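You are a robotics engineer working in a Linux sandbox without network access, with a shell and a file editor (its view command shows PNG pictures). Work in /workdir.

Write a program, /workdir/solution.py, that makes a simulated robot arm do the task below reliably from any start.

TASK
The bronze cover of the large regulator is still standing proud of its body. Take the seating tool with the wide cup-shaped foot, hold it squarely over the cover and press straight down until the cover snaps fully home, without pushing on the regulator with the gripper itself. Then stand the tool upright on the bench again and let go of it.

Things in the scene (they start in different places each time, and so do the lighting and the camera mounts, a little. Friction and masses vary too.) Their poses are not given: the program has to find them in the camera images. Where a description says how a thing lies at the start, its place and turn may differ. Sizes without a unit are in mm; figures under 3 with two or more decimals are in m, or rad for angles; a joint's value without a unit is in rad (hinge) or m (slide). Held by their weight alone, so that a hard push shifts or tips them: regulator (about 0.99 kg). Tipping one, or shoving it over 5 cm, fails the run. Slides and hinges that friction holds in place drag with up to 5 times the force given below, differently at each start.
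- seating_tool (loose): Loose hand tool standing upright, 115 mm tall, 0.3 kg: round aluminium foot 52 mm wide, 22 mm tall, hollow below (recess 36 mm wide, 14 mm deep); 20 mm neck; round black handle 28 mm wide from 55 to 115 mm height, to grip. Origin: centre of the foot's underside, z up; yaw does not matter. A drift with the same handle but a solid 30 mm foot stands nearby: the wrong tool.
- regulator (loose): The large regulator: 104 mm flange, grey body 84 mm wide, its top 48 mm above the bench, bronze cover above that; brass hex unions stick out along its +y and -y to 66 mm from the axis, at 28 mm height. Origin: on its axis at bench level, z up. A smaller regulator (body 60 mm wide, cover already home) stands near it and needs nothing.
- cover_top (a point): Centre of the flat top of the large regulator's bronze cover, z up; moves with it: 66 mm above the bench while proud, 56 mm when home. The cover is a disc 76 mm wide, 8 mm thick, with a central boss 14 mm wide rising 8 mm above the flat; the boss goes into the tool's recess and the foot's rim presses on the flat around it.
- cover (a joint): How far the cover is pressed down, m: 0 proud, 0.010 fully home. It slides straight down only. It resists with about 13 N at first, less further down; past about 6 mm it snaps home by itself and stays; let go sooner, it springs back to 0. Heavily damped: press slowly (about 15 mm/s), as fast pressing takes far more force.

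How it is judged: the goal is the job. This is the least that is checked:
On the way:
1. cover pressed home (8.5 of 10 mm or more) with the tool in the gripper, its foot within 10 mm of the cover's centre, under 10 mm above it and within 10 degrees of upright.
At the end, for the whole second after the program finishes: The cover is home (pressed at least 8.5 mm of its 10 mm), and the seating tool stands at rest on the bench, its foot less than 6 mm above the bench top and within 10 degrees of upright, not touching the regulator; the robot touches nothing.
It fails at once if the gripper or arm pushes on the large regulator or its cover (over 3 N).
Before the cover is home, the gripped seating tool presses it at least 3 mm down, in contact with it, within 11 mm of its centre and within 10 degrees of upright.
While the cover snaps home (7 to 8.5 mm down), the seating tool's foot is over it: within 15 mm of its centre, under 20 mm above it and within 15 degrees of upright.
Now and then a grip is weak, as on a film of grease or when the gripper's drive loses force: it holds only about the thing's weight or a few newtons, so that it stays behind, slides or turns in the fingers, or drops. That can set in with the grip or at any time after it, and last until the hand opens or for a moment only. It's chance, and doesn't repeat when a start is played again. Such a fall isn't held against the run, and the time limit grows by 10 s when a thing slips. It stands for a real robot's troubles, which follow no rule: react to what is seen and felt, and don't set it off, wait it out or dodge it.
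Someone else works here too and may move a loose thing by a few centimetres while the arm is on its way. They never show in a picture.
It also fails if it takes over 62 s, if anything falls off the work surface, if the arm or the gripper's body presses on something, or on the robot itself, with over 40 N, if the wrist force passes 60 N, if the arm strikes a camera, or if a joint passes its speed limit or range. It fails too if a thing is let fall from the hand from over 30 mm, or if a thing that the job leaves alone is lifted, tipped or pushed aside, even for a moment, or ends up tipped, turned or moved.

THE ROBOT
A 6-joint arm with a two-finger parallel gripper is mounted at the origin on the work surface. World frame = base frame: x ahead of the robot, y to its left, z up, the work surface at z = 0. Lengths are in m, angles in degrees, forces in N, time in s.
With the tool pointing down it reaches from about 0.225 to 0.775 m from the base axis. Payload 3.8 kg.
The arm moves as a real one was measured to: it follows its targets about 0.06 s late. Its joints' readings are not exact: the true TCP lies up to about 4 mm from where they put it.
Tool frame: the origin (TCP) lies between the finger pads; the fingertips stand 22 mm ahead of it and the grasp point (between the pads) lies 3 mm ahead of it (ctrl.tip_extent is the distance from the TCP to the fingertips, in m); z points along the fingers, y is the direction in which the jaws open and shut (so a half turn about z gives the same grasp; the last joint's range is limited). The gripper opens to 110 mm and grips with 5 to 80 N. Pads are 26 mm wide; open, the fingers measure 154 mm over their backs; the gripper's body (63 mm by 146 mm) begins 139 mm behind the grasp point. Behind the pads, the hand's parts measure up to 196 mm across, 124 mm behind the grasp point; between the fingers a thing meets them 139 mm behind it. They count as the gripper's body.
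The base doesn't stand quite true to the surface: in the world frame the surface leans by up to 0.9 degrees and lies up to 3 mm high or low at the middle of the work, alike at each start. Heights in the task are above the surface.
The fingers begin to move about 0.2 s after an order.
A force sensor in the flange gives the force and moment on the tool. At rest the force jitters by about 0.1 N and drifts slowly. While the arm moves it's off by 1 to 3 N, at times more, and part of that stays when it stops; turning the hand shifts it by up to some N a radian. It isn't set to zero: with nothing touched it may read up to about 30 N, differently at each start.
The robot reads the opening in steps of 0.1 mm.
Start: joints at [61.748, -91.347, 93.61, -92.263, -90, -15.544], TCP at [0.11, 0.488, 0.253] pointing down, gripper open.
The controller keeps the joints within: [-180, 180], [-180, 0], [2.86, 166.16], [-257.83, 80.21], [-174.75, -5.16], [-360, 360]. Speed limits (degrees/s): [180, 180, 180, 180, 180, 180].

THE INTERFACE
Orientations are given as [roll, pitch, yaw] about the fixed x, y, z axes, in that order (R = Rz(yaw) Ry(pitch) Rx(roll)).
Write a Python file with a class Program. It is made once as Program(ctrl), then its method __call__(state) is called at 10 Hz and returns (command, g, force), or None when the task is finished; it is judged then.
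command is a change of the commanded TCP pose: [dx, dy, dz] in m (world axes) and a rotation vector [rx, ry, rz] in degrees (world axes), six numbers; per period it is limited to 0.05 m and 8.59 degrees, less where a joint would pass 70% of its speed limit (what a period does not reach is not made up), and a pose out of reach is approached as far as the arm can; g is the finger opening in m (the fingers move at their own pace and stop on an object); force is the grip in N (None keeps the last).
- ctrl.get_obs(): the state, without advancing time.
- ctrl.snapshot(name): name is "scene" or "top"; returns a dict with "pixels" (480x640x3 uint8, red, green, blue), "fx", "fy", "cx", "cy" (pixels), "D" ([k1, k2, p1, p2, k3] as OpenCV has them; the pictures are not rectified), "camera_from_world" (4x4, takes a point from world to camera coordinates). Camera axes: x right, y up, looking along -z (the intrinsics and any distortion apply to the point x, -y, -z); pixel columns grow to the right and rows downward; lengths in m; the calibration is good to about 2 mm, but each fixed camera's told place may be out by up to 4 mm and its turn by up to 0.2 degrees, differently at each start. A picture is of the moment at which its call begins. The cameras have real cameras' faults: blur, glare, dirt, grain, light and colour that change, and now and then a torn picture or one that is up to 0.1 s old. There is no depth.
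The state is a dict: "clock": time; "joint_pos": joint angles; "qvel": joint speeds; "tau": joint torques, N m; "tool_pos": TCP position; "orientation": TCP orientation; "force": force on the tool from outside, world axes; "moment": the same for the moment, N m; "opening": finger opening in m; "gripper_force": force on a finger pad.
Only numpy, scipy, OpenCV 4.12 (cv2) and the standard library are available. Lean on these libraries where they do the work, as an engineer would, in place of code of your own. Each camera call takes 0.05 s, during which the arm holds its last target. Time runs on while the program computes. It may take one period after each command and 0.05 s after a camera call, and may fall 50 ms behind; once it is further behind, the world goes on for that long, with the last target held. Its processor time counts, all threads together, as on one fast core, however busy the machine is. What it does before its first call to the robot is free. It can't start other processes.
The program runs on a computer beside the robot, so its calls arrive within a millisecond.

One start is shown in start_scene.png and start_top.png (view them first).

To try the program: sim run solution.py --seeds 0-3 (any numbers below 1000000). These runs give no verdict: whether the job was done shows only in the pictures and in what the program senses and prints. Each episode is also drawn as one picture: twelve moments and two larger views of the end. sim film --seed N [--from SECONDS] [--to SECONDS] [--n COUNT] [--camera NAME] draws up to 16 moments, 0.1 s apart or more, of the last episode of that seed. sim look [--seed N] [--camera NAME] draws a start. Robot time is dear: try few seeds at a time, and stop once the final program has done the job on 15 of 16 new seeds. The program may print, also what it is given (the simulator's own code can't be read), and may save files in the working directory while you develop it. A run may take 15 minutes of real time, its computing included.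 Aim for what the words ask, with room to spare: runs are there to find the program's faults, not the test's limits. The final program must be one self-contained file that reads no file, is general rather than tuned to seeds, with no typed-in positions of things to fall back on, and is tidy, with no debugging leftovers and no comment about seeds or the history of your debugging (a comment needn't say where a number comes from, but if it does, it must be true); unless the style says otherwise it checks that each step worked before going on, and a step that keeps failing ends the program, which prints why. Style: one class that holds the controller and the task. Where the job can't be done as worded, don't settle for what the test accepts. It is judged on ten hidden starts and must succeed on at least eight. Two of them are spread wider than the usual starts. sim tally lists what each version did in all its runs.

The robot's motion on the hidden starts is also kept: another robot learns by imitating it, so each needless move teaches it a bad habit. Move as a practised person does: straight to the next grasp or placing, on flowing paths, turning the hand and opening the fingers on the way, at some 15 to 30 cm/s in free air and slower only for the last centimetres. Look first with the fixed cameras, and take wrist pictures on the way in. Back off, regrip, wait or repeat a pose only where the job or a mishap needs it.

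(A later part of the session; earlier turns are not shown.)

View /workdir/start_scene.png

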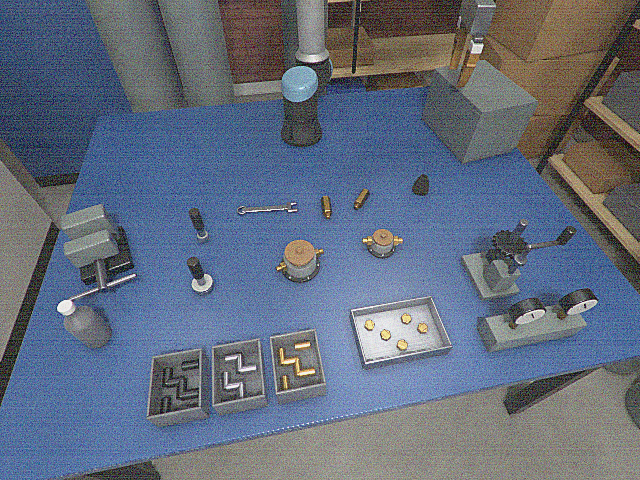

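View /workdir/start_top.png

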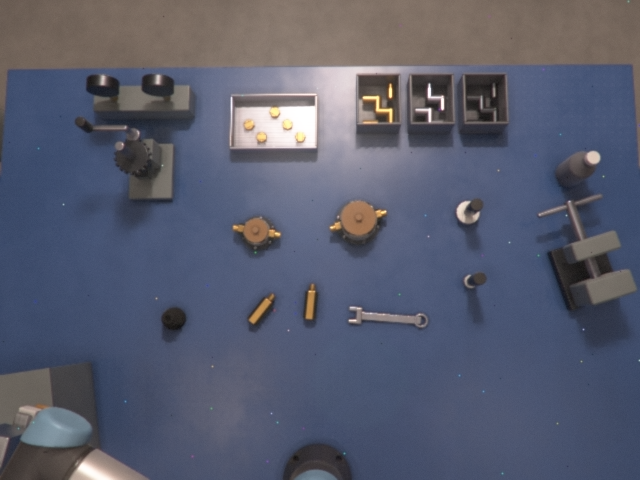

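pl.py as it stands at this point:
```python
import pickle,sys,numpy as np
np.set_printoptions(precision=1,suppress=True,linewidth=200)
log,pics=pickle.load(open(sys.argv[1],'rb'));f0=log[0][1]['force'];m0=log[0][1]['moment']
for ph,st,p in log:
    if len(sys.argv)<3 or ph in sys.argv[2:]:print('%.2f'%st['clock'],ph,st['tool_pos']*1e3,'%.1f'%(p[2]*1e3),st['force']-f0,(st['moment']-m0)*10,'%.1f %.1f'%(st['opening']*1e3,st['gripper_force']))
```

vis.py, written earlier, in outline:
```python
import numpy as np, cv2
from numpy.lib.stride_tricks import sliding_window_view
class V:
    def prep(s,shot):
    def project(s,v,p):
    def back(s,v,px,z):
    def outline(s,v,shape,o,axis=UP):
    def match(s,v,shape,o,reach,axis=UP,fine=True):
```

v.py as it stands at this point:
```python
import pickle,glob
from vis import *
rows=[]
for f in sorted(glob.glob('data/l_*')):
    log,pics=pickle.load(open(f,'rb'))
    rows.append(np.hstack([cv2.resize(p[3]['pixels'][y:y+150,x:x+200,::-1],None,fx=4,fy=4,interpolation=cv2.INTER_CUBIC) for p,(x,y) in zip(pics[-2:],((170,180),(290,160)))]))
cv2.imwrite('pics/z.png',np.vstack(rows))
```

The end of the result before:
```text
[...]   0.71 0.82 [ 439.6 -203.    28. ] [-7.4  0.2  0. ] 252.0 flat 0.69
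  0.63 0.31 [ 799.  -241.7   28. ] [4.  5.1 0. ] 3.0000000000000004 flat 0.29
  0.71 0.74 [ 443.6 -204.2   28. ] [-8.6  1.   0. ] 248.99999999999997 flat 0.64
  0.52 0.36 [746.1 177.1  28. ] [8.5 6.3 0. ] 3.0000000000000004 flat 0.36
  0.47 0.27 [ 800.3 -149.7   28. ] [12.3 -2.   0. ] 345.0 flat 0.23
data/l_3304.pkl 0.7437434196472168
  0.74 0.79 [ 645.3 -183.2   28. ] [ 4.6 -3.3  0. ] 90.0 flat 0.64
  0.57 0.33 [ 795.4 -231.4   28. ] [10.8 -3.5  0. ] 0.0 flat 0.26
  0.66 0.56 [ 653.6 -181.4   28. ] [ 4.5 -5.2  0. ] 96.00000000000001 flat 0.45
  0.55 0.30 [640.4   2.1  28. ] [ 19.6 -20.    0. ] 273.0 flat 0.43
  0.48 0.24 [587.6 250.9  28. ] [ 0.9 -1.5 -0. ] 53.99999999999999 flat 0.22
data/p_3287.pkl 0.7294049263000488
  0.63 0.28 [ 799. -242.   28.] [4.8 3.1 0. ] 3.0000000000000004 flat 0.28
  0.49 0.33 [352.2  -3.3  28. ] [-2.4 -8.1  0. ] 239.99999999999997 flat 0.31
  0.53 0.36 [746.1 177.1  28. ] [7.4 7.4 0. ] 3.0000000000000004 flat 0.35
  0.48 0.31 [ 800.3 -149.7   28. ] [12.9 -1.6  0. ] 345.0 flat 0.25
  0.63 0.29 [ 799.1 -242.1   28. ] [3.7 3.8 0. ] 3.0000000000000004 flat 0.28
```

```bash
cd /workdir; cat > solution.py <<'E'
"""Press the large regulator's cover home with the seating tool, then stand the tool back.

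Everything handled is a stack of cylinders, so things are found by matching their projected
outlines with the edges in the pictures. Heights are found by touch. Units: m, s, N, rad.
"""
from types import SimpleNamespace

import cv2
import numpy as np
from numpy.lib.stride_tricks import sliding_window_view
from numpy.linalg import norm
from scipy.spatial.transform import Rotation

UP = np.array([0.0, 0.0, 1.0])

# Mixes of red, green and blue in which a part stands out from its surroundings.
DARK, BRIGHT, BRONZE = range(3)
TONES = np.float32([[0, 0, -1], [1, 0, 0], [0.7, 0, -0.7]])

# Cylinders, lowest first: radius, bottom, top, tone of the silhouette, tone of the end face.
# A cylinder without a tone only hides what is behind it.
FOOT = (0.026, 0.0, 0.022, None, BRIGHT)
NECK = (0.010, 0.022, 0.055, None, None)
HANDLE = (0.014, 0.055, 0.115, DARK, None)
COVER = (0.038, 0.058, 0.066, BRONZE, BRIGHT)
STANDING_TOOL = (FOOT, NECK, HANDLE)
HELD_TOOL = (FOOT, NECK, HANDLE[:3] + (None, None))
LYING_TOOL = (FOOT[:3] + (BRIGHT, None), NECK, HANDLE)
DRIFT = ((0.015,) + FOOT[1:], NECK, HANDLE)
REGULATOR = ((0.052, 0.0, 0.008, DARK, None), (0.042, 0.008, 0.048, None, None), COVER)
SMALL_REGULATOR = ((0.040, 0.0, 0.008, DARK, None), (0.030, 0.008, 0.040, None, None),
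                   (0.026, 0.040, 0.048, BRONZE, BRIGHT))
COVER_PROUD, COVER_HOME = 0.066, 0.056

TILE = 0.1              # the arm's reach is searched in squares of this size
TILES = [np.array([x, y, 0.0]) for x in np.arange(0.25, 0.8, TILE)
         for y in np.arange(-0.6, 0.65, TILE) if np.hypot(x, y) < 0.82]
FOUND = 0.56            # least outline score (0 to 1), as the mean of both cameras

PERIOD = 0.1
FREE_SPEED, CARRY_SPEED, TOUCH_SPEED, CREEP_SPEED = 0.30, 0.25, 0.015, 0.006
SPEED_UP, SLOW_DOWN = 0.7, 0.45
TURN_SPEED = 1.2
FREE_HEIGHT = 0.23      # TCP height at which the hand crosses the bench or turns
GRIP_HEIGHT = 0.088     # TCP above the underside of the tool's foot
OPEN, NARROW, EMPTY = 0.070, 0.052, 0.015
GRIP = 25.0             # the handle slides in the pads before the wrist is overloaded
FIRM_GRIP = 70.0        # holds the tool level against its own weight
WRIST_LENGTH = 0.32
MISHAPS = 6


class Program:
    def __init__(self, ctrl):
        cv2.setNumThreads(1)
        self.ctrl = ctrl
        self.state = None
        self.pos = self.rot = None          # commanded TCP pose
        self.speed = 0.0
        self.opening, self.grip = OPEN, GRIP
        self.tool = self.regulator = self.drift = self.small = None
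        self.eye = None                     # place of the scene camera
        self.stand = None                   # the tool as it first stood: a free place on the bench
        self.held = None                    # the tool's foot and axis in the hand's frame
        self.regrip = False                 # the present hold is not fit for pressing
        self.home = False
        self.job = self._job()

    def __call__(self, state):
        self.state = state
        return next(self.job, None)

    # The task. Steps are generators of commands and raise RuntimeError when they fail.

    def _job(self):
        self.pos = self._tcp()
        self.rot = Rotation.from_euler("xyz", self.state["orientation"], degrees=True)
        mishaps = 0
        while True:
            try:
                if self.tool is None:
                    yield from self._survey()
                elif self.held and (self.home or self.regrip):
                    yield from self._put_down()
                elif self.held:
                    yield from self._seat_cover()
                elif self.home and self.tool.pos[2] < 0.01:
                    yield from self._withdraw()
                    print("Done: the cover is home and the tool stands on the bench.")
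                    return
                else:
                    yield from self._pick_up()
            except RuntimeError as mishap:
                mishaps += 1
                if mishaps == MISHAPS:
                    print(f"Giving up: {mishap}.")
                    return
                print(f"At {self.state['clock']:.1f} s, {mishap}; trying again.")
                yield self._command(self.pos)

    def _survey(self):
        """Find everything at the start; later, find the tool wherever it has fallen."""
        if self.stand is None:
            views = self._look("top"), self._look("scene")
            self.eye = views[1].eye
            tool = self._find(views, STANDING_TOOL)
            self.regulator = self._find(views, REGULATOR)
            if min(tool.score, self.regulator.score) < FOUND:
                raise RuntimeError("the tool or the large regulator is not to be seen")
            self.drift = self._find(views, DRIFT, other_than=tool)
            self.tool = self.stand = tool
            return

        x, y, _ = self.pos
        bearing = np.arctan2(y, x) - 0.6      # on this side the arm hides least from above
        aside = np.array([0.36 * np.cos(bearing), 0.36 * np.sin(bearing), FREE_HEIGHT])
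        yield from self._travel(aside, FREE_HEIGHT, self._hand_down(bearing))
        views = self._look("top"), self._look("scene")
        self.small = self._find(views, SMALL_REGULATOR)
        perches = self._cover_top(), self.small.pos + UP * SMALL_REGULATOR[-1][2]
        tool = self._best([self._find(views, STANDING_TOOL)]
                          + [self._locate(views, STANDING_TOOL, p, 0.025) for p in perches])
        if tool.score < 0.75:
            tool = self._best([tool, self._find_lying(views)])
        if tool.score < FOUND:
            raise RuntimeError("the fallen tool is not to be seen")
        self.tool = tool

    def _pick_up(self):
        tool = self.tool
        lying = tool.shape is LYING_TOOL
        self.opening, self.grip = (NARROW, FIRM_GRIP) if lying else (OPEN, GRIP)
        grasp, rot = self._plan_grasp()
        if not self._in_line(grasp, rot):
            yield from self._travel(grasp + UP * 0.075, max(FREE_HEIGHT, grasp[2] + 0.1), rot,
                                    blend=0.05 if lying else 0.07, end_speed=0.1)
        if not self._follow(tool, self._look("scene")):
            self.tool = None
            raise RuntimeError("the tool is no longer where it was")
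        grasp, rot = self._plan_grasp()
        yield from self._travel(grasp, grasp[2] + 0.075, rot, blend=0.02, max_force=12.0)

        before = tool.pos.copy()
        self._follow(tool, self._look("scene"))
        if norm(tool.pos - before) > 0.006:
            raise RuntimeError("the tool moved at the last moment")
        self.opening = 0.0
        for _ in range(8):
            yield self._command(self.pos)
            if self.state["gripper_force"] > 0.6 * self.grip:
                break
        if not (0.02 < self.state["opening"] < 0.032
                and self.state["gripper_force"] > 0.6 * self.grip):
            yield from self._release()
            raise RuntimeError("the fingers have no firm hold on the handle")
        foot, axis = self.rot.inv().apply([tool.pos - self._tcp(), tool.axis])
        self.held = SimpleNamespace(foot=foot, axis=axis)
        self.regrip = lying

    def _seat_cover(self):
        regulator = self.regulator
        resting = norm(self._foot() - self._cover_top()) < 0.008
        if not resting:
            yield from self._carry(self._cover_top() + UP * 0.038, end_speed=0.05)
            view = self._look("scene")
            if not self._follow(regulator, view):
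                self.regrip = True
                raise RuntimeError("the regulator is not to be seen")
            self._check_hold(view, regulator.skew)
            above = self._tcp_for(self._cover_top() + UP * 0.010)
            yield from self._travel(above, self.pos[2], blend=0.015, end_speed=TOUCH_SPEED)
        unloaded = yield from self._touch_down(COVER_PROUD - 0.025)

        score, foot = self._track(self._look("scene"), HELD_TOOL,
                                  self._cover_top() + regulator.skew, 0.02)
        off_centre = foot - self._cover_top() - regulator.skew
        if score > 0.65 and norm(off_centre) > 0.007:
            self.held.foot = self.rot.inv().apply(foot - regulator.skew - self._tcp())
            self.regrip = norm(off_centre) > 0.014
            yield from self._move([self.pos + UP * 0.02])
            raise RuntimeError("the foot came down off the cover's centre")

        stopped = yield from self._press(unloaded, 0.008 if resting else 0.013)
        self.home = not self._cover_is_proud()
        self.tool = self._standing(np.append(self._foot()[:2], self._cover_top()[2]), regulator)
        if not (stopped and self.home):
            yield from self._release()
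            raise RuntimeError("the cover stays proud" if stopped
                               else "the handle slid in the fingers")

    def _press(self, unloaded, speed):
        """Push through the snap. True at a hard stop; False if the hand sinks on without one."""
        start, peak, snapped = self._tcp()[2], 0.0, False
        while True:
            force, depth = self._force() - unloaded, start - self._tcp()[2]
            peak = max(peak, force)
            snapped = snapped or (peak > 8.0 and force < 4.0 and depth > 0.005)
            if force > (9.0 if snapped else 28.0):
                return True
            if depth > 0.013:
                return False
            careful = depth > 0.007 or force > 22.0
            yield self._command(self.pos - UP * PERIOD * (CREEP_SPEED if careful else speed))

    def _put_down(self):
        spot = self.stand.pos
        rot = self._plan_righting() if self.rot.apply(self.held.axis)[2] < 0.99 else self.rot
        yield from self._carry(spot + UP * 0.05, rot, end_speed=0.12)
        seen = self._check_hold(self._look("scene"), self.stand.skew)
        margin = 0.006 if seen and not self.regrip else 0.02
        yield from self._move([self._tcp_for(spot + UP * margin)], end_speed=TOUCH_SPEED)
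        yield from self._touch_down(-0.03, 0.01)
        self.tool = self._standing(spot.copy(), self.stand)
        yield from self._release()

    def _withdraw(self):
        yield from self._move([self.pos + UP * 0.08])
        if not self._follow(self.tool, self._look("scene")):
            self.tool = None
            raise RuntimeError("the tool did not stay standing")
        if self._cover_is_proud():
            self.home = False
            raise RuntimeError("the cover has sprung back")

    # Handling the tool.

    def _carry(self, foot, rot=None, end_speed=0.0):
        """Take the tool's foot to a point, passing over the drift if that is in the way."""
        route = np.linspace(self._foot(), foot, 50)
        near_drift = norm((route - self.drift.pos)[:, :2], axis=1).min() < 0.07
        height = (0.15 if near_drift else 0.125) + norm(self.held.foot)
        yield from self._travel(self._tcp_for(foot, rot), height, rot,
                                speed=CARRY_SPEED, end_speed=end_speed)

    def _touch_down(self, lowest, speed=TOUCH_SPEED):
        """Lower the tool until it rests on something; return the force read before contact."""
        readings = [self._force()]
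        while self._force() - np.median(readings) < 3.0:
            if self._foot()[2] < lowest:
                self.regrip = True
                raise RuntimeError("the foot met nothing to rest on")
            readings.append(self._force())
            yield self._command(self.pos - UP * speed * PERIOD)
            yield from self._notice_drop()
        return np.median(readings)

    def _release(self):
        self.opening, self.held = OPEN, None
        relaxed = np.append(self.pos[:2], max(self.pos[2], self._tcp()[2]))
        for _ in range(10):
            yield self._command(relaxed)
            if self.state["opening"] > 0.045:
                return
        raise RuntimeError("the fingers do not open")

    def _notice_drop(self):
        """Fail if the fingers have shut on nothing, noting whether the tool stayed behind."""
        if self.held and self.state["opening"] < EMPTY:
            yield from self._release()
            if not self._follow(self.tool, self._look("scene"), reach=0.012):
                self.tool = None
            raise RuntimeError("the tool slipped out of the fingers")

    def _check_hold(self, view, skew):
        """Correct the foot's place in the hand from a picture; False if it isn't to be seen."""
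        expected = self._foot() + skew
        score, seen = self._track(view, HELD_TOOL, expected - UP * 0.02, 0.025)
        if score < 0.6:
            return False
        # One camera gives no depth, so a shift along its line of sight is read as a slide.
        ray, shift = seen - view.eye, seen - expected
        shift -= ray * (shift[:2] @ ray[:2]) / (ray[:2] @ ray[:2])
        if shift[2] > -0.004:
            shift[2] = 0.0
        self.held.foot = self.held.foot + self.rot.inv().apply(shift)
        return True

    def _plan_grasp(self):
        """A standing tool is gripped from above, in the scene camera's sight between the fingers;
        a lying one at a slant, so that the hand can stand it up."""
        tool = self.tool
        if tool.shape is STANDING_TOOL:
            x, y, _ = self.eye - (self.stand.pos + self.regulator.pos) / 2
            ideal = self._hand_down(np.arctan2(y, x))
            if (ideal * self.rot.inv()).magnitude() < 0.1:
                ideal = self.rot
            return self._clearest([(abs(turn), tool.pos + UP * GRIP_HEIGHT,
                                    Rotation.from_rotvec(UP * turn) * ideal)
                                   for turn in np.radians(range(-90, 90, 15))])
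        jaws = np.cross(UP, tool.axis) / norm(tool.axis[:2])
        jaws *= np.copysign(1.0, jaws @ self.rot.apply([0, 1, 0]))
        level = np.append(tool.axis[:2] / norm(tool.axis[:2]), 0.0)
        options = []
        for slant in np.radians([45, 35, 25, 15]):
            fingers = -np.cos(slant) * UP - np.sin(slant) * level
            rot = Rotation.from_matrix(np.column_stack([np.cross(jaws, fingers), jaws, fingers]))
            grasp = tool.pos + tool.axis * 0.078
            grasp[2] = max(grasp[2], 0.030)
            options.append((-slant, grasp, rot))
        return self._clearest(options)

    def _plan_righting(self):
        """The hand's orientation that stands a tool, picked up lying, on its place."""
        upright = Rotation.align_vectors([UP], [self.rot.apply(self.held.axis)])[0] * self.rot
        turns = np.radians(range(-180, 180, 20))
        rots = [Rotation.from_rotvec(UP * turn) * upright for turn in turns]
        return self._clearest([(0.3 * abs(turn), self._tcp_for(self.stand.pos, rot), rot)
                               for turn, rot in zip(turns, rots)])[1]

    def _clearest(self, options):
        """Of (cost, TCP, orientation), the pose that best keeps clear of things and in reach."""
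        half = self.opening / 2
        sections = np.vstack([np.linspace((0.013, half + 0.010, 0.022), (0.02, half + 0.043, -0.12), 8),
                              np.linspace((0.032, 0.073, -0.136), (0.05, 0.073, -0.25), 5)])
        hand = np.vstack([sections * (x, y, 1) for x in (-1, 1) for y in (-1, -0.6, 0.6, 1)])
        obstacles = [(thing.pos, radius, height) for thing, radius, height in (
            (self.drift, 0.015, 0.115), (self.regulator, 0.042, 0.074),
            (self.regulator, 0.066, 0.04), (self.small, 0.05, 0.055)) if thing]

        def cost(option):
            total, tcp, rot = option
            points = tcp + rot.apply(hand)
            for pos, radius, height in obstacles:
                gap = np.maximum(norm((points - pos)[:, :2], axis=1) - radius,
                                 points[:, 2] - height).min()
                total += 100 * max(0.0, 0.018 - gap)
            wrist = norm((tcp - rot.apply(UP) * WRIST_LENGTH)[:2])
            return total + 30 * max(0.0, 0.33 - wrist, wrist - 0.75)

        return min(options, key=cost)[1:]

    @staticmethod
    def _hand_down(bearing):
        """Pointing down, with the jaws opening across the given bearing."""
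        return Rotation.from_euler("xyz", [np.pi, 0.0, np.pi + bearing])

    def _cover_top(self):
        return self.regulator.pos + UP * (COVER_HOME if self.home else COVER_PROUD)

    def _foot(self):
        return self._tcp() + self.rot.apply(self.held.foot)

    def _tcp_for(self, foot, rot=None):
        return foot - (self.rot if rot is None else rot).apply(self.held.foot)

    # Motion.

    def _tcp(self):
        return np.array(self.state["tool_pos"], float)

    def _force(self):
        return self.state["force"][2]

    def _command(self, pos, rot=None):
        rot = self.rot if rot is None else rot
        change = np.append(pos - self.pos, (rot * self.rot.inv()).as_rotvec(degrees=True))
        self.pos, self.rot, self.speed = pos, rot, norm(change[:3]) / PERIOD
        return change, self.opening, self.grip

    def _in_line(self, goal, rot):
        return (norm((goal - self.pos)[:2]) < 0.008
                and (rot is None or (rot * self.rot.inv()).magnitude() < 0.1))

    def _travel(self, goal, height, rot=None, **options):
        """Go up to the height, across and down; or straight there if already in line."""
        corners = []
        if not self._in_line(goal, rot):
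            corners = [np.append(p[:2], height) for p in (self.pos, goal) if p[2] < height - 0.005]
        yield from self._move(corners + [goal], rot, **options)

    def _move(self, points, rot=None, speed=FREE_SPEED, end_speed=0.0, blend=0.045,
              max_force=np.inf):
        """Follow a line through the points with rounded corners, turning on its highest part."""
        points = [self.pos] + points
        t = np.linspace(0, 1, 15)[:, None]
        path = [points[0]]
        for before, corner, after in zip(points, points[1:], points[2:]):
            entry, leave = [corner + (end - corner) * min(share, blend / (norm(end - corner) + 1e-9))
                            for end, share in ((before, 0.5), (after, 1.0 if after is points[-1] else 0.5))]
            path.extend((1 - t) ** 2 * entry + 2 * t * (1 - t) * corner + t ** 2 * leave)
        path = np.array(path + [points[-1]])
        along = np.append(0.0, np.cumsum(norm(np.diff(path, axis=0), axis=1)))
        marks = np.linspace(0.0, along[-1], 200)

        first_rot = self.rot
        turn = np.zeros(3) if rot is None else (rot * first_rot.inv()).as_rotvec()
        high = np.interp(marks, along, path[:, 2]) > path[:, 2].max() - 0.03
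        turn_span = marks[high][[0, -1]] + (0.0, 1e-9)
        limits = np.full(len(marks), speed)
        if norm(turn) > 0.1:
            limits[high] = min(speed, TURN_SPEED * np.ptp(turn_span) / (1.5 * norm(turn)))
        limits[-1] = min(limits[-1], max(end_speed, 0.02))

        done, unloaded, braking = 0.0, self._force(), SLOW_DOWN * PERIOD / 2
        while done < along[-1]:
            ahead = marks >= done
            allowed = np.sqrt(limits[ahead] ** 2 + 2 * SLOW_DOWN * (marks[ahead] - done)) - braking
            pace = min(np.maximum(allowed, limits[ahead]).min(), self.speed + SPEED_UP * PERIOD)
            left = along[-1] - done
            steps = np.ceil(left / (pace * PERIOD) - 0.2)
            done = done + left / steps if steps > 1 else along[-1]
            share = np.interp(done, turn_span, (0.0, 1.0))
            yield self._command(np.array([np.interp(done, along, p) for p in path.T]),
                                Rotation.from_rotvec(turn * share ** 2 * (3 - 2 * share)) * first_rot)
            yield from self._notice_drop()
            if self._force() - unloaded > max_force:
                yield self._command(self._tcp() + UP * 0.01)
                raise RuntimeError("the fingers met something on the way down")

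    # Vision. A thing's pos is in the arm's frame; the scene camera sees it at pos + skew.

    def _find(self, views, shape, other_than=None):
        """The best match for a shape standing on the bench within the arm's reach."""
        hits = [self._match(views[0], shape, tile, 0.55 * TILE) for tile in TILES]
        if other_than:
            hits = [hit for hit in hits if norm(hit[1] - other_than.pos) > 0.03]
        hits.sort(key=lambda hit: -hit[0])
        return self._best([self._locate(views, shape, pos, 0.008) for _, pos in hits[:4]])

    def _find_lying(self, views):
        """The best match for the tool lying on the bench or leaning on something."""
        def pose(middle, heading, rise):
            axis = np.array([np.cos(heading) * np.cos(rise), np.sin(heading) * np.cos(rise), np.sin(rise)])
            height = max(part[0] * np.cos(rise) - end * np.sin(rise)
                         for part in LYING_TOOL for end in part[1:3])
            return np.append((middle - axis * HANDLE[1])[:2], height), axis

        flat = -np.arctan2(FOOT[0] - HANDLE[0], HANDLE[2] - FOOT[2])
        hits = []
        for tile in TILES:
            for heading in np.radians(range(0, 360, 15)):
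                pos, axis = pose(tile, heading, flat)
                score, pos = self._match(views[0], LYING_TOOL, pos, 0.55 * TILE, axis)
                hits.append((score, pos + axis * HANDLE[1], heading))
        hits.sort(key=lambda hit: -hit[0])
        poses = [pose(middle, heading + turn, rise) for _, middle, heading in hits[:6]
                 for turn in np.radians([-6, -3, 0, 3, 6]) for rise in (-0.5, -0.3, flat, 0.1, 0.3, 0.5)]
        return self._best([self._locate(views, LYING_TOOL, pos, 0.012, axis) for pos, axis in poses])

    def _locate(self, views, shape, guess, reach, axis=UP):
        """Match a shape near a guess in both cameras and merge the two places."""
        top_score, from_top = self._track(views[0], shape, guess, reach, axis)
        scene_score, from_scene = self._track(views[1], shape, from_top, 0.016, axis)
        # The scene camera counts for less along its line of sight, where the bench's height matters.
        pos = from_top + (from_scene - from_top) * (0.25, 0.5, 0.0)
        return SimpleNamespace(shape=shape, pos=pos, axis=axis, skew=from_scene - pos,
                               score=(top_score + scene_score) / 2, scene_score=scene_score)

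    def _standing(self, pos, support):
        """The tool, known to stand at pos, which is on or at another thing's place."""
        return SimpleNamespace(shape=STANDING_TOOL, pos=pos, axis=UP, skew=support.skew,
                               scene_score=0.85 * support.scene_score)

    @staticmethod
    def _best(things):
        return max(things, key=lambda thing: thing.score)

    def _follow(self, thing, view, reach=0.07):
        """Update a thing's place from the scene camera; a move must show in two pictures."""
        last = thing.pos + thing.skew
        for attempt in range(4):
            if attempt:
                view = self._look("scene")
            score, seen = self._track(view, thing.shape, thing.pos + thing.skew, reach, thing.axis)
            if score > 0.6 * thing.scene_score:
                if norm(seen - last) < 0.003:
                    thing.pos = seen - thing.skew
                    return True
                last = seen
        return False

    def _cover_is_proud(self):
        """A cover that is home seems, to the scene camera, to have moved towards it."""
        place = self.regulator.pos + self.regulator.skew
        score, seen = self._track(self._look("scene"), (COVER,), place, 0.015)
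        return score > 0.4 and norm(seen - place) < 0.0035

    def _look(self, camera):
        """Take a picture; keep its calibration and, for each tone, its softly normalised edges."""
        self.state = self.ctrl.get_obs()
        shot = self.ctrl.snapshot(camera)
        tones = cv2.GaussianBlur(cv2.transform(np.float32(shot["pixels"]), TONES), (0, 0), 0.8)
        slopes = [cv2.Sobel(tones, -1, *order, scale=1 / 8) for order in ((1, 0), (0, 1))]
        strength = cv2.sqrt(slopes[0] ** 2 + slopes[1] ** 2 + 100.0)
        pose = np.diag([1.0, -1.0, -1.0, 1.0]) @ shot["camera_from_world"]
        rot, shift = pose[:3, :3].copy(), pose[:3, 3].copy()
        return SimpleNamespace(
            edges=[np.ascontiguousarray((slope / strength).transpose(2, 0, 1)) for slope in slopes],
            rot=rot, rotvec=cv2.Rodrigues(rot)[0], shift=shift, eye=-rot.T @ shift,
            matrix=np.array([[shot["fx"], 0, shot["cx"]], [0, shot["fy"], shot["cy"]], [0, 0, 1]]),
            distortion=np.asarray(shot["D"], float))

    @staticmethod
    def _project(view, points):
        return cv2.projectPoints(np.reshape(points, (-1, 3)), view.rotvec, view.shift,
                                 view.matrix, view.distortion)[0][:, 0]

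    def _outline(self, view, shape, pos, axis):
        """Pixels, inward normals and tones along the visible edges of a shape."""
        sight = view.eye - pos
        across = np.cross(axis, sight)
        across /= norm(across)
        angles = np.linspace(0, 2 * np.pi, 24, endpoint=False)[:, None]
        ring = np.cos(angles) * across + np.sin(angles) * np.cross(axis, across)
        rims = self._project(view, [pos + end * axis + part[0] * ring
                                    for part in shape for end in part[1:3]])
        rims = np.float32(rims).reshape(len(shape), 2, -1, 2)
        near_end = int(sight @ axis > 0)
        pixels, normals, tones, in_front = [], [], [], []
        for part, rim in list(zip(shape, rims))[::-1 if near_end else 1]:
            silhouette, face = (cv2.convexHull(p)[:, 0] for p in (rim.reshape(-1, 2), rim[near_end]))
            for tone, loop in zip(part[3:], (silhouette, face)):
                if tone is None:
                    continue
                sides = loop - np.roll(loop, 1, axis=0)
                lengths = norm(sides, axis=1) + 1e-9
                ends = np.cumsum(lengths)
                marks = np.arange(0.5, ends[-1], 2.0)
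                side = np.searchsorted(ends, marks)
                tangents = sides[side] / lengths[side, None]
                points = loop[side] - tangents * (ends[side] - marks)[:, None]
                visible = [all(cv2.pointPolygonTest(hull, point, True) < -1 for hull in in_front)
                           for point in points.tolist()]
                pixels.append(points[visible])
                normals.append(tangents[visible, ::-1] * (-1, 1))
                tones += [tone] * sum(visible)
            in_front.append(silhouette)
        return np.vstack(pixels), np.float32(np.vstack(normals)), np.array(tones)

    def _match(self, view, shape, pos, reach, axis=UP, subpixel=False):
        """Slide a shape's outline over the picture; return the best score and its place."""
        pixels, normals, tones = self._outline(view, shape, pos, axis)
        radius = int(np.ceil(reach * view.matrix[0, 0] / (view.rot[2] @ (pos - view.eye))))
        corners, size = np.rint(pixels).astype(int) - radius, 2 * radius + 1
        if corners.min() < 0 or (corners.max(axis=0) + size > view.edges[0].shape[:0:-1]).any():
            return 0.0, pos
        windows = [sliding_window_view(edge, (size, size), (1, 2))[tones, corners[:, 1], corners[:, 0]]
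                   for edge in view.edges]
        scores = sum(np.tensordot(normal, window, 1) for normal, window in zip(normals.T, windows))
        _, score, _, peak = cv2.minMaxLoc(scores)
        shift = np.array(peak, float) - radius
        if subpixel:
            shifts = shift + np.mgrid[-1:1:17j, -1:1:17j].reshape(2, -1).T
            samples = np.float32(pixels + shifts[:, None])
            scores = sum(cv2.remap(edge[tone], samples[:, tones == tone], None, cv2.INTER_CUBIC)
                         @ normal[tones == tone]
                         for tone in set(tones) for normal, edge in zip(normals.T, view.edges))
            score, shift = scores.max(), shifts[scores.argmax()]
        middle = pos + axis * shape[-1][1]
        pixel = (self._project(view, middle) + shift)[None]
        ray = view.rot.T @ np.append(cv2.undistortPoints(pixel, view.matrix, view.distortion), 1.0)
        moved = view.eye + ray * (middle[2] - view.eye[2]) / ray[2]
        return score / len(pixels), pos + moved - middle

    def _track(self, view, shape, guess, reach, axis=UP):
        _, pos = self._match(view, shape, guess, reach, axis)
        return self._match(view, shape, pos, 0.004, axis, subpixel=True)
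E
cat > devtail.py <<'E'

import pickle, os
_P = Program
class Program(_P):
    def __init__(s, ctrl):
        s.log=[]; s.pics=[]; s.tag=None
        outer=s
        class C:
            def get_obs(_): return ctrl.get_obs()
            def snapshot(_, n):
                p=ctrl.snapshot(n); outer.pics.append((outer.phase, n, outer.state, p))
                if outer.tag is None: outer.tag=int(abs(p['camera_from_world'][:3,3]).sum()*1e6)%100000; print('tag',outer.tag)
                return p
        s.phase=''; super().__init__(C()); np.set_printoptions(precision=1,suppress=True)
    def tweak(s,c): return c
    def __call__(s, st):
        c=super().__call__(st); g=s.job; names=[]
        while g is not None: names.append(g.gi_code.co_name.strip('_')); g=g.gi_yieldfrom
        s.phase='/'.join(names[1:3]); s.log.append((s.phase,st,s.pos.copy()))
        if c is None: pickle.dump((s.log,s.pics),open('data/r_%d.pkl'%s.tag,'wb')); return None
        return s.tweak(c)
    def _locate(s,*a):
        s.q=True; r=super()._locate(*a); s.q=False; return r
    def _find(s,v,sh,**k):
        r=super()._find(v,sh,**k); print('find %.2f'%r.score,r.pos[:2]*1e3,end='; '); return r
    def _find_lying(s,v):
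        r=super()._find_lying(v); print('lying %.2f'%r.score,r.pos*1e3,r.axis*100); return r
    def _track(s,v,sh,g,*a):
        r=super()._track(v,sh,g,*a)
        if not s.q and not (sh is HELD_TOOL and a[0]==.025): print('%.1f'%s.state['clock'],{STANDING_TOOL:'tool',HELD_TOOL:'CENTRE',REGULATOR:'reg',LYING_TOOL:'lying'}.get(sh,'cover'),'%.2f'%r[0],(r[1]-g)[:2]*1e3,end='; ')
        return r
    def _check_hold(s,*a):
        f=s._foot(); r=super()._check_hold(*a); print('hold',r,(s._foot()-f)*1e3,end='; '); return r
E
cat solution.py devtail.py > dev.py; sim run dev.py --seeds 3-8
```

```text
seed 3: ran (14.48 s, 0.13 s of it while the program computed)
  peaks (forces smoothed over 0.04 s; joint_speed as a share of its limit): {'wrist_N': 10.36, 'joint_speed': 0.34}; upsets: ['seating_tool was moved 25 mm at 2.8 s']
  printed:
    tag 14857
    find 0.93 [ 455.2 -347.7]; find 0.84 [ 583.2 -144.2]; find 0.89 [ 592.  -288.8]; 3.8 tool 0.96 [-11.7  21.8]; 3.9 tool 0.94 [-11.3  21.8]; 4.6 tool 0.95 [-0.8  0.3]; 6.9 reg 0.75 [-0.  0.]; hold True [-0.  -3.8  0. ]; 8.2 CENTRE 0.95 [3.8 0.7]; 9.3 cover 0.69 [ 7.1 -0.6]; hold True [-0.5  2.   0. ]; 13.1 tool 0.98 [-0.1 -0.3]; 13.1 cover 0.97 [ 6.3 -0.8]; Done: the cover is home and the tool stands on the bench.
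seed 4: ran (15.63 s, 0.13 s of it while the program computed)
  peaks (forces smoothed over 0.04 s; joint_speed as a share of its limit): {'wrist_N': 11.88, 'joint_speed': 0.28}
  printed:
    tag 13865
    find 0.94 [ 591.8 -298.5]; find 0.83 [578.2  98.5]; find 0.72 [ 441.9 -214.7]; 3.8 tool 0.96 [0.1 0.3]; 4.5 tool 0.97 [-0.1 -0.3]; 7.3 reg 0.69 [ 0. -0.]; hold True [0.7 1.6 0. ]; 8.6 CENTRE 0.96 [ 1.5 -0.8]; 9.7 cover 0.75 [ 7.  -2.7]; hold True [-0.1  0.4  0. ]; 14.2 tool 0.96 [-0.1 -0.6]; 14.3 cover 0.89 [ 8.2 -2.7]; Done: the cover is home and the tool stands on the bench.
seed 5: ran (13.02 s, 0.12 s of it while the program computed)
  peaks (forces smoothed over 0.04 s; joint_speed as a share of its limit): {'wrist_N': 13.12, 'joint_speed': 0.34}
  printed:
    tag 13344
    find 0.92 [ 417.5 -195.5]; find 0.88 [440.1 -31.9]; find 0.91 [ 644.8 -250.3]; 3.2 tool 0.98 [ 0. -0.]; 3.9 tool 0.99 [0.1 0.3]; 5.8 reg 0.66 [1.  0.2]; hold True [-0.  -0.1  0. ]; 7.1 CENTRE 0.86 [ 2.1 -1.4]; 8.0 cover 0.74 [ 8.8 -1.3]; hold True [ 0.  -0.2  0. ]; 11.6 tool 0.98 [-0.1 -0.7]; 11.7 cover 0.96 [ 9.2 -1.8]; Done: the cover is home and the tool stands on the bench.
seed 6: ran (17.57 s, 0.12 s of it while the program computed)
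  peaks (forces smoothed over 0.04 s; joint_speed as a share of its limit): {'wrist_N': 10.72, 'joint_speed': 0.28}
  printed:
    tag 97946
    find 0.92 [ 576.9 -295.5]; find 0.82 [468.1 248.3]; find 0.89 [ 392.8 -355.1]; 3.8 tool 0.97 [-0.  0.]; 4.5 tool 0.97 [-0.4  0. ]; 8.0 reg 0.79 [ 1.3 -0.8]; hold True [-2.8 -4.7  0. ]; 9.4 CENTRE 0.99 [2.2 1.7]; 10.4 cover 0.68 [ 5.6 -3.8]; hold True [-1.1  3.9 -6.2]; 16.1 tool 0.97 [ 3.3 -0.3]; 16.2 tool 0.97 [ 3.  -0.3]; 16.2 cover 0.94 [ 6.  -4.3]; Done: the cover is home and the tool stands on the bench.
seed 7: ran (15.32 s, 0.12 s of it while the program computed)
  peaks (forces smoothed over 0.04 s; joint_speed as a share of its limit): {'wrist_N': 13.21, 'joint_speed': 0.41}
  printed:
    tag 78625
    find 0.91 [ 406.  -426.9]; find 0.83 [467.  -95.7]; find 0.91 [ 564.6 -270.8]; 3.9 tool 0.91 [0. 0.]; 4.6 tool 0.89 [0. 0.]; 7.2 reg 0.70 [0. 0.]; hold True [0.1 0.8 0. ]; 8.5 CENTRE 0.92 [1.  0.4]; 9.6 cover 0.77 [8.  0.3]; hold True [ 0.2 -0.7  0. ]; 13.9 tool 0.91 [-0.7 -1. ]; 14.0 cover 0.94 [7.2 0.5]; Done: the cover is home and the tool stands on the bench.
seed 8: ran (17.18 s, 0.13 s of it while the program computed)
  peaks (forces smoothed over 0.04 s; joint_speed as a share of its limit): {'wrist_N': 12.04, 'joint_speed': 0.34}; upsets: ['seating_tool was moved 16 mm at 3.2 s']
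  printed:
    tag 16371
    find 0.93 [ 429.6 -263.1]; find 0.84 [446.1 325.1]; find 0.86 [ 578.9 -233. ]; 3.5 tool 0.99 [ 9.4 13.8]; 3.6 tool 0.98 [ 9.8 13.4]; 4.3 tool 0.98 [-0.4  0.3]; 7.9 reg 0.94 [ 2.1 -2.3]; 7.9 reg 0.80 [ 4.9 -3.4]; hold True [-3.7 -5.3  0. ]; 9.5 CENTRE 0.82 [ 3.8 -0.8]; 10.5 cover 0.77 [ 5.9 -2.6]; hold True [-0.2  1.2  0. ]; 15.7 tool 0.98 [4.  2.6]; 15.8 tool 0.98 [4.  2.6]; 15.8 cover 0.92 [ 4.  -2.6]; Done: the cover is home and the tool stands on the bench.
seed 3 drawn, picture: /workdir/pics/film_19_3.png
seed 4 drawn, picture: /workdir/pics/film_19_4.png
seed 5 drawn, picture: /workdir/pics/film_19_5.png
seed 6 drawn, picture: /workdir/pics/film_19_6.png
seed 7 drawn, picture: /workdir/pics/film_19_7.png
seed 8 drawn, picture: /workdir/pics/film_19_8.png
6 run
```

```bash
cd /workdir; python3 pl.py data/r_16371.pkl | sed -n '28,200p' | sed 's/\] \[[^[]*\] \([0-9. ]*\)$/] \1/' ; cat > v.py <<'E'
import pickle,sys
from vis import *
s=V();r=[]
for f in sys.argv[1:]:
    log,pics=pickle.load(open('data/r_%s.pkl'%f,'rb'))
    for ph,n,st,p in pics[2:]:
        v=s.prep(p);c=np.clip(np.rint(s.project(v,st['tool_pos']-UP*.09)[0]).astype(int)-50,0,None)
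        im=cv2.resize(p['pixels'][c[1]:c[1]+100,c[0]:c[0]+100,::-1],(300,300),interpolation=cv2.INTER_CUBIC);cv2.putText(im,'%.2f'%st['clock'],(5,20),0,.6,(0,255,255),2);r.append(im)
r+=[r[0]*0]*(-len(r)%6)
cv2.imwrite('pics/z.png',np.vstack([np.hstack(r[i:i+6]) for i in range(0,len(r),6)]))
E
python3 v.py 16371 97946
```

View /workdir/pics/z.png

```text
2.93 pick_up/travel [ 394.  -179.1  232.7] 228.8 [-0.7  4.  -1.1] 70.0 0.0
3.03 pick_up/travel [ 405.5 -205.9  230.8] 215.9 [-3.   5.1  0.9] 70.0 0.0
3.13 pick_up/travel [ 416.5 -231.6  223.5] 200.7 [-1.8  4.7  0.8] 70.0 0.0
3.23 pick_up/travel [ 423.9 -249.8  209.1] 182.4 [-0.5  4.9 -0.6] 70.0 0.0
3.33 pick_up/travel [ 427.7 -258.5  192.5] 172.7 [0.4 5.  0.3] 70.0 0.0
3.43 pick_up/travel [ 428.9 -261.9  177.7] 163.0 [-2.   5.5  0.2] 70.0 0.0
3.53 pick_up/travel [ 429.5 -262.9  168.2] 157.4 [-0.9  5.9 -0.2] 70.0 0.0
3.73 pick_up/travel [ 433.6 -258.   160.5] 134.4 [-1.2  3.7  1.5] 70.0 0.0
3.83 pick_up/travel [ 439.3 -251.1  147.7] 119.0 [1.8 5.1 1.9] 70.0 0.0
3.93 pick_up/travel [ 439.3 -249.4  127.5] 103.5 [ 0.6  4.6 -1.1] 70.0 0.0
4.03 pick_up/travel [ 439.4 -249.6  112. ] 95.7 [-1.2  6.2  1.1] 70.0 0.0
4.13 pick_up/travel [ 439.2 -249.4   99.8] 91.9 [-1.   5.3 -0.7] 70.0 0.0
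4.23 pick_up/travel [ 439.2 -249.5   93.8] 88.0 [-1.5  5.3 -0.2] 70.0 0.0
4.33 pick_up [ 439.4 -249.6   90.1] 88.0 [-0.3  5.5 -0.3] 70.0 0.0
4.48 pick_up [ 439.3 -249.6   87.9] 88.0 [-0.6  4.9  0.5] 70.0 0.0
4.58 pick_up [ 439.4 -249.6   88. ] 88.0 [-0.7  5.4  0.5] 70.0 0.0
4.68 pick_up [ 439.4 -249.6   88. ] 88.0 [-0.8  5.2  0.2] 44.1 0.0
4.78 seat_cover/carry [ 439.4 -249.6   88. ] 95.0 [-0.5  5.6  0.2] 25.6 25.0
4.88 seat_cover/carry [ 439.1 -249.3   90.7] 109.0 [-0.3  5.1 -3.7] 25.6 25.0
4.98 seat_cover/carry [ 439.  -249.3  100.6] 130.0 [-1.8  5.  -4. ] 25.6 25.0
5.08 seat_cover/carry [ 439.1 -249.4  117.7] 155.0 [-2.   4.9 -4.6] 25.6 25.0
5.18 seat_cover/carry [ 439.2 -249.5  140.5] 179.9 [-1.7  4.4 -4.3] 25.6 25.0
5.28 seat_cover/carry [ 439.4 -249.3  165.7] 202.1 [-0.9  6.6 -5. ] 25.6 25.0
5.38 seat_cover/carry [ 439.5 -244.2  189.5] 212.2 [-1.9  2.5 -4.6] 25.6 25.0
5.48 seat_cover/carry [ 439.9 -228.4  206.6] 213.0 [-1.2  2.6 -2.2] 25.6 25.0
5.58 seat_cover/carry [ 440.2 -204.7  212.6] 213.0 [-1.1  3.5 -2.3] 25.6 25.0
5.68 seat_cover/carry [ 440.3 -179.4  212.9] 213.0 [-1.2  4.4 -3.9] 25.6 25.0
5.78 seat_cover/carry [ 440.6 -154.3  212.8] 213.0 [ 0.2  5.4 -3.2] 25.6 25.0
5.88 seat_cover/carry [ 440.9 -129.3  212.8] 213.0 [-1.4  5.1 -3.4] 25.6 25.0
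5.98 seat_cover/carry [ 441.2 -104.3  212.7] 213.0 [ 0.5  3.4 -4.1] 25.6 25.0
6.08 seat_cover/carry [441.5 -79.3 212.7] 213.0 [-1.3  3.6 -3.2] 25.6 25.0
6.18 seat_cover/carry [441.9 -54.4 212.8] 213.0 [-0.7  5.6 -2.8] 25.6 25.0
6.28 seat_cover/carry [442.2 -29.3 212.7] 213.0 [-1.2  4.6 -3.5] 25.6 25.0
6.38 seat_cover/carry [442.4  -4.3 212.7] 213.0 [-0.3  5.4 -3. ] 25.6 25.0
6.48 seat_cover/carry [442.8  20.7 212.7] 213.0 [-0.4  3.6 -2.3] 25.6 25.0
6.58 seat_cover/carry [443.1  45.7 212.7] 213.0 [ 0.2  5.3 -3.5] 25.6 25.0
6.68 seat_cover/carry [443.4  70.6 212.8] 213.0 [-0.6  5.2 -5.1] 25.6 25.0
6.78 seat_cover/carry [443.7  95.6 212.8] 213.0 [-1.4  5.3 -1.9] 25.6 25.0
6.88 seat_cover/carry [444.  120.6 212.7] 213.0 [-1.8  3.8 -2.8] 25.6 25.0
6.98 seat_cover/carry [444.3 145.6 212.8] 213.0 [-0.6  4.3 -3.3] 25.6 25.0
7.08 seat_cover/carry [444.6 170.6 212.7] 213.0 [ 0.2  4.7 -3.9] 25.6 25.0
7.18 seat_cover/carry [444.9 195.7 212.8] 213.0 [-0.5  4.7 -2.4] 25.6 25.0
7.28 seat_cover/carry [445.2 220.7 212.8] 213.0 [ 0.3  4.4 -5. ] 25.6 25.0
7.38 seat_cover/carry [445.6 245.6 212.8] 212.9 [-1.3  4.7 -5. ] 25.6 25.0
7.48 seat_cover/carry [445.9 270.7 212.7] 211.3 [-1.3  5.7 -1.4] 25.6 25.0
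7.58 seat_cover/carry [446.1 292.  212. ] 205.8 [-0.6  5.5 -2.1] 25.6 25.0
7.68 seat_cover/carry [446.4 308.3 208.8] 200.0 [-1.   4.3 -2.4] 25.6 25.0
7.78 seat_cover/carry [446.3 319.5 202.9] 192.0 [-0.3  6.4 -2.3] 25.6 25.0
7.88 seat_cover/travel [446.4 323.7 196.1] 186.6 [-0.3  5.3 -2.6] 25.6 25.0
8.08 seat_cover/travel [449.9 325.7 189.4] 175.3 [-1.6  4.5 -1.7] 25.6 25.0
8.18 seat_cover/travel [454.8 326.7 181.6] 169.7 [-1.6  4.3 -2.1] 25.6 25.0
8.28 seat_cover/travel [454.8 326.6 172.3] 164.0 [-0.7  5.5 -3.5] 25.6 25.0
8.38 seat_cover/touch_down [454.9 326.7 166.7] 162.5 [-0.8  5.3 -3. ] 25.6 25.0
8.48 seat_cover/touch_down [454.8 326.6 162.9] 161.0 [-1.1  5.4 -3.1] 25.6 25.0
8.58 seat_cover/touch_down [454.9 326.7 161.5] 159.5 [-1.   5.1 -2.3] 25.6 25.0
8.68 seat_cover/touch_down [454.9 326.7 160. ] 158.0 [-0.5  5.4 -2.3] 25.6 25.0
8.78 seat_cover/touch_down [454.9 326.7 158.5] 156.5 [-0.9  5.6 -2.4] 25.6 25.0
8.88 seat_cover/touch_down [454.9 326.7 157. ] 155.0 [-0.2  5.6 -2.6] 25.6 25.0
8.98 seat_cover/touch_down [454.9 326.7 155.5] 153.5 [-0.3  5.6 -2.4] 25.6 25.0
9.08 seat_cover/touch_down [454.9 326.7 154. ] 152.0 [-0.6  5.4 -2.3] 25.6 25.0
9.18 seat_cover/touch_down [454.9 326.7 152.5] 150.5 [-0.7  5.1 -2.8] 25.6 25.0
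9.28 seat_cover/touch_down [454.9 326.7 151. ] 149.0 [-0.9  5.8 -2.4] 25.6 25.0
9.38 seat_cover/touch_down [454.9 326.7 149.5] 147.5 [-0.4  5.3 -2. ] 25.6 25.0
9.48 seat_cover/press [455.1 326.8 148.3] 146.2 [-2.5  5.9  7.5] 25.6 25.0
9.63 seat_cover/press [455.4 326.9 147.7] 144.9 [-3.8  4.9 12.6] 25.6 25.0
9.73 seat_cover/press [455.3 326.9 146.4] 143.6 [-3.1  4.8  9.9] 25.6 25.0
9.83 seat_cover/press [455.2 326.8 144.8] 142.3 [-2.1  5.2  6.6] 25.6 25.0
9.93 seat_cover/press [455.1 326.8 143.3] 141.0 [-1.5  5.4  3.5] 25.6 25.0
10.03 seat_cover/press [455.1 326.7 141.7] 139.7 [-1.2  4.8 -0.4] 25.6 25.0
10.13 seat_cover/press [455.  326.7 140.2] 139.1 [-1.   5.5 -2.7] 25.6 25.0
10.23 seat_cover/press [454.9 326.7 139.1] 138.5 [-1.1  5.1 -2.6] 25.6 25.0
10.33 seat_cover/press [454.9 326.7 138.5] 137.9 [-1.   5.  -1.3] 25.6 25.0
10.43 seat_cover/press [455.1 326.8 138.3] 137.3 [-2.1  5.1  5.3] 25.6 25.0
10.53 put_down/carry [455.2 326.9 138.1] 144.9 [-2.9  5.1  9.7] 25.6 25.0
10.68 put_down/carry [454.7 326.6 140.4] 159.4 [-1.2  5.7 -3.9] 25.6 25.0
10.78 put_down/carry [454.7 326.6 150.6] 180.9 [-0.   5.1 -4.9] 25.6 25.0
10.88 put_down/carry [454.8 326.5 168.3] 202.9 [-1.2  5.8 -5.3] 25.6 25.0
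10.98 put_down/carry [454.9 322.  190.2] 212.4 [-1.7  6.8 -3.6] 25.6 25.0
11.08 put_down/carry [455.  306.5 207.2] 213.2 [-0.9  5.6 -2.6] 25.6 25.0
11.18 put_down/carry [454.4 282.9 212.9] 213.2 [-1.1  5.6 -1.7] 25.6 25.0
11.28 put_down/carry [453.7 257.9 213.1] 213.2 [ 0.5  6.8 -1.2] 25.6 25.0
11.38 put_down/carry [453.1 233.  213. ] 213.2 [-0.1  3.5 -3.3] 25.6 25.0
11.48 put_down/carry [452.6 208.1 213. ] 213.2 [ 0.2  4.7 -3.7] 25.6 25.0
11.58 put_down/carry [452.1 183.3 213. ] 213.2 [ 0.4  6.3 -2.1] 25.6 25.0
11.68 put_down/carry [451.6 158.4 213. ] 213.2 [-0.5  5.3 -2.8] 25.6 25.0
11.78 put_down/carry [451.  133.7 213. ] 213.2 [ 0.   5.2 -2.1] 25.6 25.0
11.88 put_down/carry [450.5 108.8 213. ] 213.2 [-0.6  5.6 -2. ] 25.6 25.0
11.98 put_down/carry [450.  84. 213.] 213.2 [ 1.   6.6 -2.5] 25.6 25.0
12.08 put_down/carry [449.5  59.1 213. ] 213.2 [ 1.2  6.7 -4.7] 25.6 25.0
12.18 put_down/carry [449.   34.3 213. ] 213.2 [-0.8  6.3 -2.8] 25.6 25.0
12.28 put_down/carry [448.4   9.5 213. ] 213.2 [-0.7  6.1 -1.7] 25.6 25.0
12.38 put_down/carry [447.9 -15.3 213. ] 213.2 [ 0.5  4.7 -2.3] 25.6 25.0
12.48 put_down/carry [447.4 -40.2 213. ] 213.2 [ 0.6  6.1 -1.7] 25.6 25.0
12.58 put_down/carry [446.9 -65.  213. ] 213.2 [-1.2  5.  -3.4] 25.6 25.0
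12.68 put_down/carry [446.4 -89.9 213. ] 213.2 [-1.4  5.8 -4. ] 25.6 25.0
12.78 put_down/carry [ 445.9 -114.7  213. ] 213.2 [-0.9  6.1 -2.9] 25.6 25.0
12.88 put_down/carry [ 445.3 -139.5  213. ] 213.2 [ 0.7  4.9 -3.3] 25.6 25.0
12.98 put_down/carry [ 444.8 -164.3  213. ] 213.1 [-1.3  5.7 -3.8] 25.6 25.0
13.08 put_down/carry [ 444.3 -189.2  212.9] 206.7 [-0.4  5.5 -3. ] 25.6 25.0
13.18 put_down/carry [ 443.9 -213.7  210.2] 187.4 [-0.8  4.7 -3.1] 25.6 25.0
13.28 put_down/carry [ 443.6 -233.8  198.3] 171.1 [-0.6  7.1 -1. ] 25.6 25.0
13.38 put_down/carry [ 442.9 -242.9  179.8] 154.5 [-2.1  4.7 -2.9] 25.6 25.0
13.48 put_down/carry [ 442.9 -244.4  163.4] 138.0 [-1.5  4.  -2.4] 25.6 25.0
13.58 put_down/move [ 443.  -244.3  146.9] 123.3 [-0.3  5.2 -2.5] 25.6 25.0
13.73 put_down/move [ 443.2 -244.6  131.2] 108.6 [-1.5  5.1 -1.5] 25.6 25.0
13.83 put_down/move [ 443.1 -244.8  116.6] 101.3 [ 0.6  5.3 -2.5] 25.6 25.0
13.93 put_down/move [ 442.9 -244.9  104.9] 94.0 [-0.7  6.1 -2.8] 25.6 25.0
14.03 put_down/touch_down [ 443.1 -245.3   97.7] 93.0 [-1.6  5.5 -2.4] 25.6 25.0
14.13 put_down/touch_down [ 443.  -245.2   93.1] 92.0 [-1.3  5.4 -3.2] 25.6 25.0
14.23 put_down/touch_down [ 443.1 -245.3   92.2] 91.0 [-0.7  5.1 -2.7] 25.6 25.0
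14.33 put_down/touch_down [ 443.1 -245.4   91.2] 90.0 [-0.6  5.5 -2.5] 25.6 25.0
14.43 put_down/touch_down [ 443.1 -245.4   90.3] 89.0 [-0.2  4.9 -2.9] 25.6 25.0
14.53 put_down/touch_down [ 443.1 -245.4   89.2] 88.0 [-0.4  5.3 -2.4] 25.6 25.0
14.63 put_down/touch_down [ 443.1 -245.4   88.2] 87.0 [-0.3  5.3 -2.9] 25.6 25.0
14.73 put_down/release [ 443.4 -245.6   87.7] 87.7 [-1.8  7.3  9.7] 25.6 25.0
14.83 put_down/release [ 443.5 -245.7   87.8] 87.7 [-1.3  6.1  3.8] 25.6 25.0
14.93 put_down/release [ 443.4 -245.6   87.8] 87.7 [-0.5  4.9  0.5] 25.6 25.0
15.03 withdraw/move [ 443.3 -245.5   87.7] 94.4 [-0.7  5.5 -0.1] 51.6 0.0
15.13 withdraw/move [ 443.1 -245.3   90.4] 106.6 [-0.4  5.7 -0.9] 67.8 0.0
15.23 withdraw/move [ 443.1 -245.4   99.5] 127.0 [-1.   5.2 -1.3] 69.7 0.0
15.33 withdraw/move [ 443.1 -245.4  115.3] 140.5 [-1.   6.2 -1.9] 70.0 0.0
15.43 withdraw/move [ 443.5 -245.7  133. ] 154.1 [-1.4  5.7  0. ] 70.0 0.0
15.53 withdraw/move [ 443.3 -245.6  146.6] 160.9 [-0.8  6.6  0.2] 70.0 0.0
15.63 withdraw/move [ 443.5 -245.7  157.3] 167.7 [-0.3  5.6  0.8] 70.0 0.0
15.73  [ 443.3 -245.5  164. ] 167.7 [-0.7  4.7 -0.8] 70.0 0.0
```

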